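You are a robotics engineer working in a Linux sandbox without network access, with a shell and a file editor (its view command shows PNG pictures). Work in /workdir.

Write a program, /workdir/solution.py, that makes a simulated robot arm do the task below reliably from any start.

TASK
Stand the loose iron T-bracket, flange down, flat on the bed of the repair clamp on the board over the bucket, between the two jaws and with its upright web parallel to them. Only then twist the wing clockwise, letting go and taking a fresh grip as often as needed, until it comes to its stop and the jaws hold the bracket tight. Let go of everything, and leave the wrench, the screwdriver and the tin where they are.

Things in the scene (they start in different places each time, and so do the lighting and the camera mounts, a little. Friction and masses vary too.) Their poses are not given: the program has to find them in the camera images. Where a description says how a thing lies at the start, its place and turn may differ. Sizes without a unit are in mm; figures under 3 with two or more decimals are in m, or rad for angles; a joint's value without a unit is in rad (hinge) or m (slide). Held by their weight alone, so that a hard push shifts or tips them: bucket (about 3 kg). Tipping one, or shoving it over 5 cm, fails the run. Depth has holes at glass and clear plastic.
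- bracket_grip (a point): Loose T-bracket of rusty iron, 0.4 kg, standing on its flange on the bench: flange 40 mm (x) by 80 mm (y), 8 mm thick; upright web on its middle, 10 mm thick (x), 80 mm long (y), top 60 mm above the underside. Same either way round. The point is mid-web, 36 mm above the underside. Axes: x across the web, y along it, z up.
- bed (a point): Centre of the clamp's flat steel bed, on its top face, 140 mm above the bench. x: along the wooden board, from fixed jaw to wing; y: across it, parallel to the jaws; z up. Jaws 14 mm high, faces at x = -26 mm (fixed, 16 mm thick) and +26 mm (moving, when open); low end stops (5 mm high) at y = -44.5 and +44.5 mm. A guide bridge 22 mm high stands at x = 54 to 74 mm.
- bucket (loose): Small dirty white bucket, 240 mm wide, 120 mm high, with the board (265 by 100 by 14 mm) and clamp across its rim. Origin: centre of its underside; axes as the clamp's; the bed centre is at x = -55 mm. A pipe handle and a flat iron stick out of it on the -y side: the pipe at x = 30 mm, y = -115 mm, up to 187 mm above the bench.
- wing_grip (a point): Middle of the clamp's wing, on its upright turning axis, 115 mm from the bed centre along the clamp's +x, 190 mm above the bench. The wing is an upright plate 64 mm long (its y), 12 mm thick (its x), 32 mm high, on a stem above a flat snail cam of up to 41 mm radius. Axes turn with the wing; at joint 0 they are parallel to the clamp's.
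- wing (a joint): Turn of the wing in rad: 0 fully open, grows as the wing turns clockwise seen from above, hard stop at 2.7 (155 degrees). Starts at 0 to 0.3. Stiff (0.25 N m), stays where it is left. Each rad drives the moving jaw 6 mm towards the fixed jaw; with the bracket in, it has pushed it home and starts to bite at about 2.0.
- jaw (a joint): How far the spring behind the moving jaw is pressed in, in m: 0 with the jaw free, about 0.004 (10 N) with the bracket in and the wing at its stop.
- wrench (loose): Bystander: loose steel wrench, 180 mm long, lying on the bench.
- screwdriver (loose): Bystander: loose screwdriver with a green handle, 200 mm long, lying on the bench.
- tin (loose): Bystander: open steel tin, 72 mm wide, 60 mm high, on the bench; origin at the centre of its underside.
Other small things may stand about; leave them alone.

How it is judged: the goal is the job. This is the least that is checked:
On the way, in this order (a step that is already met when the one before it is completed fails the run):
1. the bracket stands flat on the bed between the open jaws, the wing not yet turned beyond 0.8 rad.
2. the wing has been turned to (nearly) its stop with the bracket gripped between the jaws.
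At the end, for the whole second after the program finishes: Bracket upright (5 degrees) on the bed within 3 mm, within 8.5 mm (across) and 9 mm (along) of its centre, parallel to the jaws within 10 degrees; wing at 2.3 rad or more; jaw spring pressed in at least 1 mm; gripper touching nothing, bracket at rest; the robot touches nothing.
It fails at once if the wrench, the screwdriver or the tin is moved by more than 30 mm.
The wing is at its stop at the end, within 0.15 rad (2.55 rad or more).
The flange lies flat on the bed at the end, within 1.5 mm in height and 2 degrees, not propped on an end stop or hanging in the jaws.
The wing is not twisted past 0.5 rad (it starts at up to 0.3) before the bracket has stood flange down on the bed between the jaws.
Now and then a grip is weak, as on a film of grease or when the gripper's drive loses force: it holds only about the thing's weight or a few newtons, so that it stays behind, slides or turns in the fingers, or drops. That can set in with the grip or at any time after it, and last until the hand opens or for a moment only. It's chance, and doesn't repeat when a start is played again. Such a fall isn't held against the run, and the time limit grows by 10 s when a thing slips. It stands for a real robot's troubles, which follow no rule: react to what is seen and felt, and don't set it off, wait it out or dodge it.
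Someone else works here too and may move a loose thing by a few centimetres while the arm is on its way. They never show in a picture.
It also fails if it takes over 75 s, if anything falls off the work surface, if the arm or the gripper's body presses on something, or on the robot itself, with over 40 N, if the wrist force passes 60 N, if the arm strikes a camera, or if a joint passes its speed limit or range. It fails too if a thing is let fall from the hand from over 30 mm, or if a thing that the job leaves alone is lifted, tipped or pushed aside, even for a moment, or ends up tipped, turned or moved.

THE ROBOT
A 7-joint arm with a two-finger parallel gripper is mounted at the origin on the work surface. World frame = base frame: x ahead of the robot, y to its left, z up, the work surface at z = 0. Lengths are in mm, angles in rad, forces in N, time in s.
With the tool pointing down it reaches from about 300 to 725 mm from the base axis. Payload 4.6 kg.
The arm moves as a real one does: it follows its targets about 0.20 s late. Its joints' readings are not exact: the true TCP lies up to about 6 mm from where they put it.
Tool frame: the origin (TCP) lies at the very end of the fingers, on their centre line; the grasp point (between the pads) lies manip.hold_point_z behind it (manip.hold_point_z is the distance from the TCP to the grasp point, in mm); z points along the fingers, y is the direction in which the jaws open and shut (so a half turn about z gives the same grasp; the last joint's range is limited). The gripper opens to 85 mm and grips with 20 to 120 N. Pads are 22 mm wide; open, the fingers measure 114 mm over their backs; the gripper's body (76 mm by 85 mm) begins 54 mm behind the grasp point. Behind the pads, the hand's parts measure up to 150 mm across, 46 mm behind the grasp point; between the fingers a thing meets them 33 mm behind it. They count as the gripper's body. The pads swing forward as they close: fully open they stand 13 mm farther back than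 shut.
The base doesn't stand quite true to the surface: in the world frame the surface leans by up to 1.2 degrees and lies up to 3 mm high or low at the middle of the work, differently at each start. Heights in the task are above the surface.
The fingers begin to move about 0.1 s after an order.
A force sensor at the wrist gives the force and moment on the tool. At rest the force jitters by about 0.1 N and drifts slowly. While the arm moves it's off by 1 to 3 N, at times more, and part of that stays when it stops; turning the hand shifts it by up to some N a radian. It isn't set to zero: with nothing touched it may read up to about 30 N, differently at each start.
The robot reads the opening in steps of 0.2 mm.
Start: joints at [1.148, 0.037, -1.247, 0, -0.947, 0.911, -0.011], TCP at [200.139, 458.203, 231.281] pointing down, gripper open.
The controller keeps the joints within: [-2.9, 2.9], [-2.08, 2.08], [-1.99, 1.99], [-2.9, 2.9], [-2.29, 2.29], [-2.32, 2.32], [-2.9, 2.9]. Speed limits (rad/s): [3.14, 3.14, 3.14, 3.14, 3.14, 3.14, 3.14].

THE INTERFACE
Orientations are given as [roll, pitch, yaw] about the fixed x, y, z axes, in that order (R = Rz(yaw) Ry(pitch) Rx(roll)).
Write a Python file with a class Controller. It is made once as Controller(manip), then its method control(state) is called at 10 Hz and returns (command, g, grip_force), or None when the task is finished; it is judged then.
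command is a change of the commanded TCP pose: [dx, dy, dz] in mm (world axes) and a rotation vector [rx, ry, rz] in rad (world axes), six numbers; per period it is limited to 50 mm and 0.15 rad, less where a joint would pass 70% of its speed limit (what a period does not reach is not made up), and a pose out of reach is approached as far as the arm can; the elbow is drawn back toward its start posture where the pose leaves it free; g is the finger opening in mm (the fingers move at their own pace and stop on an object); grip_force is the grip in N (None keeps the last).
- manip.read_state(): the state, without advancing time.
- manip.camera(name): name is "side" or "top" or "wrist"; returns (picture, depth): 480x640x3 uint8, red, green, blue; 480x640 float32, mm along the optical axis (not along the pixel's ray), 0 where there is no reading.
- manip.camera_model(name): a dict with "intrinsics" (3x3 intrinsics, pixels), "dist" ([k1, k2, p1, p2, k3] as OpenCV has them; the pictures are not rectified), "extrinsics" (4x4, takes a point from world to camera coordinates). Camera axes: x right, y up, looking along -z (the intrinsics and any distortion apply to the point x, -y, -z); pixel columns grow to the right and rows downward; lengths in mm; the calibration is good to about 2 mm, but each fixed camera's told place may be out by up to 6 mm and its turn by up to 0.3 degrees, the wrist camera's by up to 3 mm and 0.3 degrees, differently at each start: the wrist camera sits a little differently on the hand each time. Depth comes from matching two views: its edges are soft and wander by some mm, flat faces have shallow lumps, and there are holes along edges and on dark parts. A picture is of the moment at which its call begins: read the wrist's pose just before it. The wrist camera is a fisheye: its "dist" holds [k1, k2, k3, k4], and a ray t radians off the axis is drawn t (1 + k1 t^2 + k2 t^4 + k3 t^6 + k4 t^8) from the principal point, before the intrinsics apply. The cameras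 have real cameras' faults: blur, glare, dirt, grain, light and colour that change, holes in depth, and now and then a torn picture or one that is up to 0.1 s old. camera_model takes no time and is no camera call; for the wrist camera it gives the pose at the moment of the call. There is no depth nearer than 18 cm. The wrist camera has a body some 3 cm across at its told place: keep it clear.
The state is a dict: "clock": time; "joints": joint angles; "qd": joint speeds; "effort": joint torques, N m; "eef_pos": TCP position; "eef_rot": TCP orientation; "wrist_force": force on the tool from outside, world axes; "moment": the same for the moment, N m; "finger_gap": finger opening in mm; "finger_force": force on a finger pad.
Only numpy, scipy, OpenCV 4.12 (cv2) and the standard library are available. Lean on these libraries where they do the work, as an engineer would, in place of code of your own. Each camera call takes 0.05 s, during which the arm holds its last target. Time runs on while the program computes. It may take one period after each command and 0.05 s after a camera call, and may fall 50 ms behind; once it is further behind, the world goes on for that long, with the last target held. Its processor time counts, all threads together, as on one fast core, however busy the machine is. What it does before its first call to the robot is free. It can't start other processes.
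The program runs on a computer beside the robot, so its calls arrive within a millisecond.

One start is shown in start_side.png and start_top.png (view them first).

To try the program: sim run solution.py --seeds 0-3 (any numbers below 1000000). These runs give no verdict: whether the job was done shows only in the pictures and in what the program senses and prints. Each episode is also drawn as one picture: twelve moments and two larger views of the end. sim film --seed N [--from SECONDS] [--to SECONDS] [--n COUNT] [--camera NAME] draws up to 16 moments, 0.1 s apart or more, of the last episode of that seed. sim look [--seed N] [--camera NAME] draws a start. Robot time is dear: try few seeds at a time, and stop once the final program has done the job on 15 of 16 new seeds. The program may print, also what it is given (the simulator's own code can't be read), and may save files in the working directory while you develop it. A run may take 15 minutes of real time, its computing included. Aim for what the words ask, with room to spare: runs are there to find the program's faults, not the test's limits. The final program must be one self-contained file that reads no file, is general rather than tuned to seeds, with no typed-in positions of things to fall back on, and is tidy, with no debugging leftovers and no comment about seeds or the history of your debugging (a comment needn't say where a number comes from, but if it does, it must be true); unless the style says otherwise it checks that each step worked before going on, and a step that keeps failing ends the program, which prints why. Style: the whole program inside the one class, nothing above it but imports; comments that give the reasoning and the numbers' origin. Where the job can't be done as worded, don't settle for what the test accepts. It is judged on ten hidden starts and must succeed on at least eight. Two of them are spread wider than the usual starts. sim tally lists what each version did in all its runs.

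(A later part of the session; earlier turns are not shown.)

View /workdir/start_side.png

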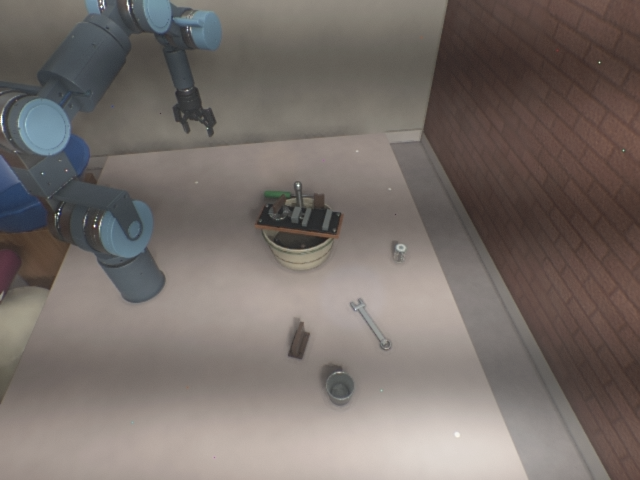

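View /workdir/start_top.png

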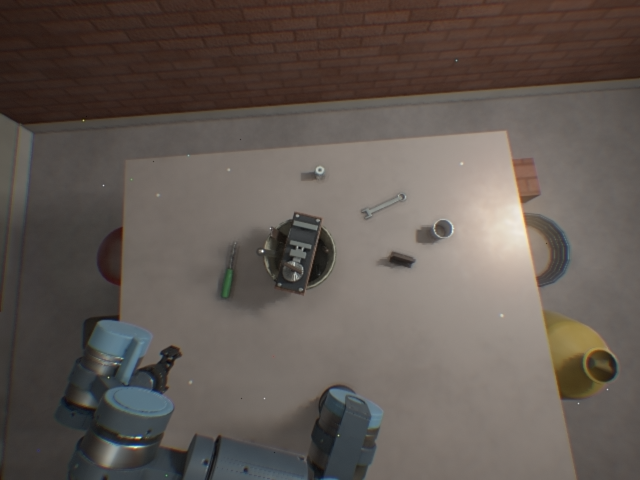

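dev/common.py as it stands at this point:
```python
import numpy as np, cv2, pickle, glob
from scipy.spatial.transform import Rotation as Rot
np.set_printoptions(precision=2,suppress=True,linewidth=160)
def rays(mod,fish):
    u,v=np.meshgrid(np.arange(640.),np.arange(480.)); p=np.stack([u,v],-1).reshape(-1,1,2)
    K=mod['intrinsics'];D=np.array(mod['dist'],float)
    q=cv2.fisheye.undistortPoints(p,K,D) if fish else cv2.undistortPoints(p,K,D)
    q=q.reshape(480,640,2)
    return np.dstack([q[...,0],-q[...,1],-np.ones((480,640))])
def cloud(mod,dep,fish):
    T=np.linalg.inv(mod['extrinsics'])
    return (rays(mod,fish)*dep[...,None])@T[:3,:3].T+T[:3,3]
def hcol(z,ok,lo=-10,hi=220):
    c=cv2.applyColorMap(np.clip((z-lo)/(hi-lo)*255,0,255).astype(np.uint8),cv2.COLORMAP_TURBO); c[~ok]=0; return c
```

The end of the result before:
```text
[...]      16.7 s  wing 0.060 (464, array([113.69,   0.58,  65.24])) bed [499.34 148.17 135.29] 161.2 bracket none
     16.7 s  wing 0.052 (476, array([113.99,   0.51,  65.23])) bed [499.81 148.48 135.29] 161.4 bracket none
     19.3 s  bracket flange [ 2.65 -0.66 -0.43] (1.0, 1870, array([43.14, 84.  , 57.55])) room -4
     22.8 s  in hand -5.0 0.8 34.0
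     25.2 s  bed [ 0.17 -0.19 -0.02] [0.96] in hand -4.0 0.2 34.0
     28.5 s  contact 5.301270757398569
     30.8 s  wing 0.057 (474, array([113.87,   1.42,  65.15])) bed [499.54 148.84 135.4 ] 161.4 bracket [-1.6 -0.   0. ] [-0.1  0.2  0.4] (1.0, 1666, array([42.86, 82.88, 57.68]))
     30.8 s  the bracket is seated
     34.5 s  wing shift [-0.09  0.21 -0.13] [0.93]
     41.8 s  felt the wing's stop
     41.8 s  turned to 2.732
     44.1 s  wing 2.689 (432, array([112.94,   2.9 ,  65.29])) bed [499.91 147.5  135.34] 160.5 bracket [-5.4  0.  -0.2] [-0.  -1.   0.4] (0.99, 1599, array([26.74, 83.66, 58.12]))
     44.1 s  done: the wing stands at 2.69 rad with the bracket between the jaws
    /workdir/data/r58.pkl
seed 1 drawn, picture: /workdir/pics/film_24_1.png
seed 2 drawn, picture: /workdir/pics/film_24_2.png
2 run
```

```bash
cd /workdir/dev; python3 - <<'E'
from common import *
d=pickle.load(open('../data/r237.pkl','rb'))
for s in d['log']:
    if s['clock']>26.5: print('%.1f'%s['clock'],s['eef_pos'],s['cmd'],s['eef_rot'],s['joints'])
E
```

View /workdir/pics/film_24_1.png

```text
26.6 [433.54 -75.84  47.36] [433.66 -75.9   52.96] [ 3.13  0.02 -0.17] [-0.18 -0.07 -1.73 -0.01 -0.93  0.57  0.  ]
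26.7 [433.03 -75.74  50.  ] [434.01 -75.82  67.95] [ 3.13  0.02 -0.17] [-0.18 -0.07 -1.73 -0.01 -0.93  0.57  0.  ]
26.8 [433.42 -75.84  58.93] [434.45 -75.71  86.49] [ 3.13  0.02 -0.18] [-0.18 -0.07 -1.71 -0.01 -0.94  0.58  0.  ]
26.9 [434.19 -75.97  73.11] [434.81 -75.62 101.48] [ 3.13  0.02 -0.18] [-0.18 -0.08 -1.69 -0.01 -0.95  0.61  0.  ]
27.0 [434.9  -76.05  88.13] [434.95 -75.59 107.21] [ 3.13  0.02 -0.18] [-0.17 -0.09 -1.67 -0.01 -0.96  0.63  0.  ]
27.1 [435.29 -75.92  98.95] [434.56 -75.52 107.21] [ 3.13  0.02 -0.18] [-0.17 -0.1  -1.65 -0.01 -0.97  0.64  0.  ]
27.2 [435.11 -75.73 104.18] [433.4  -75.31 107.21] [ 3.13  0.02 -0.18] [-0.17 -0.11 -1.65 -0.01 -0.97  0.65  0.  ]
27.3 [434.38 -75.53 106.7 ] [431.51 -74.98 107.21] [ 3.13  0.01 -0.17] [-0.17 -0.12 -1.65 -0.01 -0.98  0.64  0.  ]
27.4 [432.93 -75.23 107.32] [428.94 -74.53 107.21] [ 3.13 -0.01 -0.17] [-0.17 -0.16 -1.68 -0.01 -0.98  0.62  0.  ]
27.5 [430.85 -74.88 107.7 ] [425.78 -73.97 107.21] [ 3.13 -0.04 -0.17] [-0.17 -0.2  -1.72 -0.01 -0.99  0.59  0.  ]
27.6 [428.19 -74.42 107.97] [422.11 -73.33 107.21] [ 3.13 -0.08 -0.17] [-0.17 -0.26 -1.77 -0.01 -1.    0.55  0.  ]
27.7 [425.09 -73.89 108.25] [418.05 -72.61 107.2 ] [ 3.13 -0.13 -0.17] [-0.17 -0.34 -1.84 -0.01 -1.02  0.49  0.  ]
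27.8 [422.34 -73.42 108.53] [413.73 -71.85 107.2 ] [ 3.13 -0.19 -0.17] [-0.17 -0.42 -1.9  -0.01 -1.06  0.42  0.  ]
27.9 [419.47 -72.95 108.01] [409.27 -71.07 107.2 ] [ 3.13 -0.25 -0.17] [-0.17 -0.49 -1.95 -0.01 -1.15  0.28  0.  ]
28.0 [414.98 -72.22 106.26] [404.82 -70.28 107.2 ] [ 3.13 -0.31 -0.17] [-0.17 -0.52 -1.97 -0.01 -1.28  0.1  -0.  ]
28.1 [411.2  -71.55 104.64] [400.49 -69.52 107.2 ] [ 3.13 -0.36 -0.17] [-0.17 -0.54 -1.98 -0.01 -1.43 -0.1  -0.  ]
28.2 [407.99 -70.93 103.43] [396.44 -68.81 107.2 ] [ 3.13 -0.41 -0.17] [-0.17 -0.53 -1.99 -0.01 -1.59 -0.31 -0.  ]
28.3 [404.92 -70.35 101.82] [392.77 -68.16 107.19] [ 3.13 -0.45 -0.17] [-0.17 -0.5  -1.99 -0.01 -1.73 -0.53 -0.  ]
28.4 [402.05 -69.83  99.97] [389.61 -67.6  107.19] [ 3.13 -0.48 -0.17] [-0.17 -0.46 -1.99 -0.01 -1.88 -0.75 -0.  ]
28.5 [399.82 -69.42  98.57] [387.04 -67.15 107.19] [ 3.13 -0.51 -0.17] [-0.18 -0.4  -1.99 -0.01 -2.01 -0.97 -0.  ]
28.6 [399.31 -69.3   99.18] [385.15 -66.82 107.19] [ 3.13 -0.54 -0.17] [-0.18 -0.34 -1.99 -0.01 -2.14 -1.18 -0.  ]
28.7 [401.5  -69.67 101.94] [383.99 -66.62 107.19] [ 3.13 -0.56 -0.17] [-0.18 -0.3  -1.99 -0.01 -2.22 -1.33 -0.  ]
28.8 [405.99 -70.41 105.59] [383.6  -66.55 107.19] [ 3.13 -0.58 -0.17] [-0.18 -0.29 -1.99 -0.01 -2.26 -1.4  -0.  ]
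28.9 [409.17 -70.94 108.13] [383.6  -66.55 107.19] [ 3.13 -0.59 -0.17] [-0.18 -0.28 -1.99 -0.01 -2.28 -1.44 -0.  ]
29.0 [410.8  -71.19 109.3 ] [383.6  -66.55 107.19] [ 3.13 -0.59 -0.17] [-0.18 -0.28 -1.99 -0.01 -2.28 -1.45 -0.  ]
29.1 [411.4  -71.27 109.67] [383.6  -66.55 107.19] [ 3.13 -0.6  -0.17] [-0.18 -0.27 -1.99 -0.01 -2.28 -1.46 -0.  ]
29.2 [411.54 -71.34 109.7 ] [383.6  -66.55 107.19] [ 3.13 -0.6  -0.17] [-0.18 -0.27 -1.99 -0.01 -2.29 -1.46 -0.  ]
29.3 [411.74 -71.42 109.82] [407.45 -70.64 109.33] [ 3.13 -0.6  -0.17] [-0.18 -0.27 -1.99 -0.01 -2.29 -1.46 -0.  ]
29.4 [413.63 -71.8  111.66] [397.57 -68.94 108.44] [ 3.13 -0.6  -0.17] [-0.18 -0.28 -1.99 -0.01 -2.29 -1.47 -0.01]
29.5 [419.18 -72.8  117.7 ] [387.69 -67.25 107.56] [ 3.13 -0.63 -0.17] [-0.18 -0.28 -1.99 -0.   -2.29 -1.48 -0.01]
29.6 [426.68 -74.07 126.16] [383.6  -66.55 107.19] [ 3.13 -0.66 -0.17] [-0.18 -0.29 -1.99 -0.   -2.29 -1.5  -0.01]
29.7 [432.61 -75.1  133.11] [383.6  -66.55 107.19] [ 3.13 -0.68 -0.17] [-0.19 -0.3  -1.99  0.   -2.29 -1.52 -0.02]
29.8 [435.6  -75.71 136.74] [383.6  -66.55 107.19] [ 3.13 -0.69 -0.17] [-0.19 -0.3  -1.99  0.   -2.29 -1.53 -0.02]
29.9 [436.81 -75.99 138.22] [383.6  -66.55 107.19] [ 3.13 -0.7  -0.17] [-0.19 -0.3  -1.99  0.   -2.29 -1.53 -0.02]
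30.0 [437.27 -76.07 138.78] [383.6  -66.55 107.19] [ 3.13 -0.7  -0.17] [-0.19 -0.3  -1.99  0.   -2.29 -1.53 -0.02]
30.1 [437.46 -76.08 139.01] [383.6  -66.55 107.19] [ 3.13 -0.7  -0.17] [-0.19 -0.31 -1.99  0.   -2.29 -1.53 -0.02]
30.2 [437.52 -76.11 139.11] [433.85 -75.44 136.88] [ 3.13 -0.7  -0.17] [-0.19 -0.31 -1.99  0.   -2.29 -1.53 -0.02]
30.3 [437.56 -76.12 139.19] [423.99 -73.7  131.05] [ 3.13 -0.7  -0.17] [-0.19 -0.31 -1.99  0.   -2.29 -1.53 -0.02]
30.4 [437.63 -76.11 139.36] [410.53 -71.32 123.1 ] [ 3.13 -0.7  -0.17] [-0.19 -0.31 -1.99  0.   -2.29 -1.53 -0.02]
30.5 [437.72 -76.15 139.66] [397.07 -68.93 115.14] [ 3.13 -0.7  -0.17] [-0.19 -0.31 -1.99  0.   -2.29 -1.53 -0.02]
30.6 [437.81 -76.17 140.  ] [387.21 -67.19 109.32] [ 3.13 -0.7  -0.17] [-0.19 -0.31 -1.99  0.   -2.29 -1.53 -0.02]
30.7 [437.63 -76.13 140.11] [383.6  -66.55 107.19] [ 3.13 -0.7  -0.17] [-0.19 -0.31 -1.99  0.   -2.29 -1.53 -0.02]
30.8 [437.53 -76.12 140.2 ] [383.6  -66.55 107.19] [ 3.13 -0.7  -0.17] [-0.19 -0.31 -1.99  0.   -2.29 -1.53 -0.02]
30.9 [437.47 -76.1  140.25] [383.6  -66.55 107.19] [ 3.13 -0.7  -0.17] [-0.19 -0.31 -1.99  0.   -2.29 -1.53 -0.02]
31.0 [437.41 -76.08 140.22] [383.6  -66.55 107.19] [ 3.13 -0.7  -0.17] [-0.19 -0.31 -1.99  0.   -2.29 -1.53 -0.02]
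```

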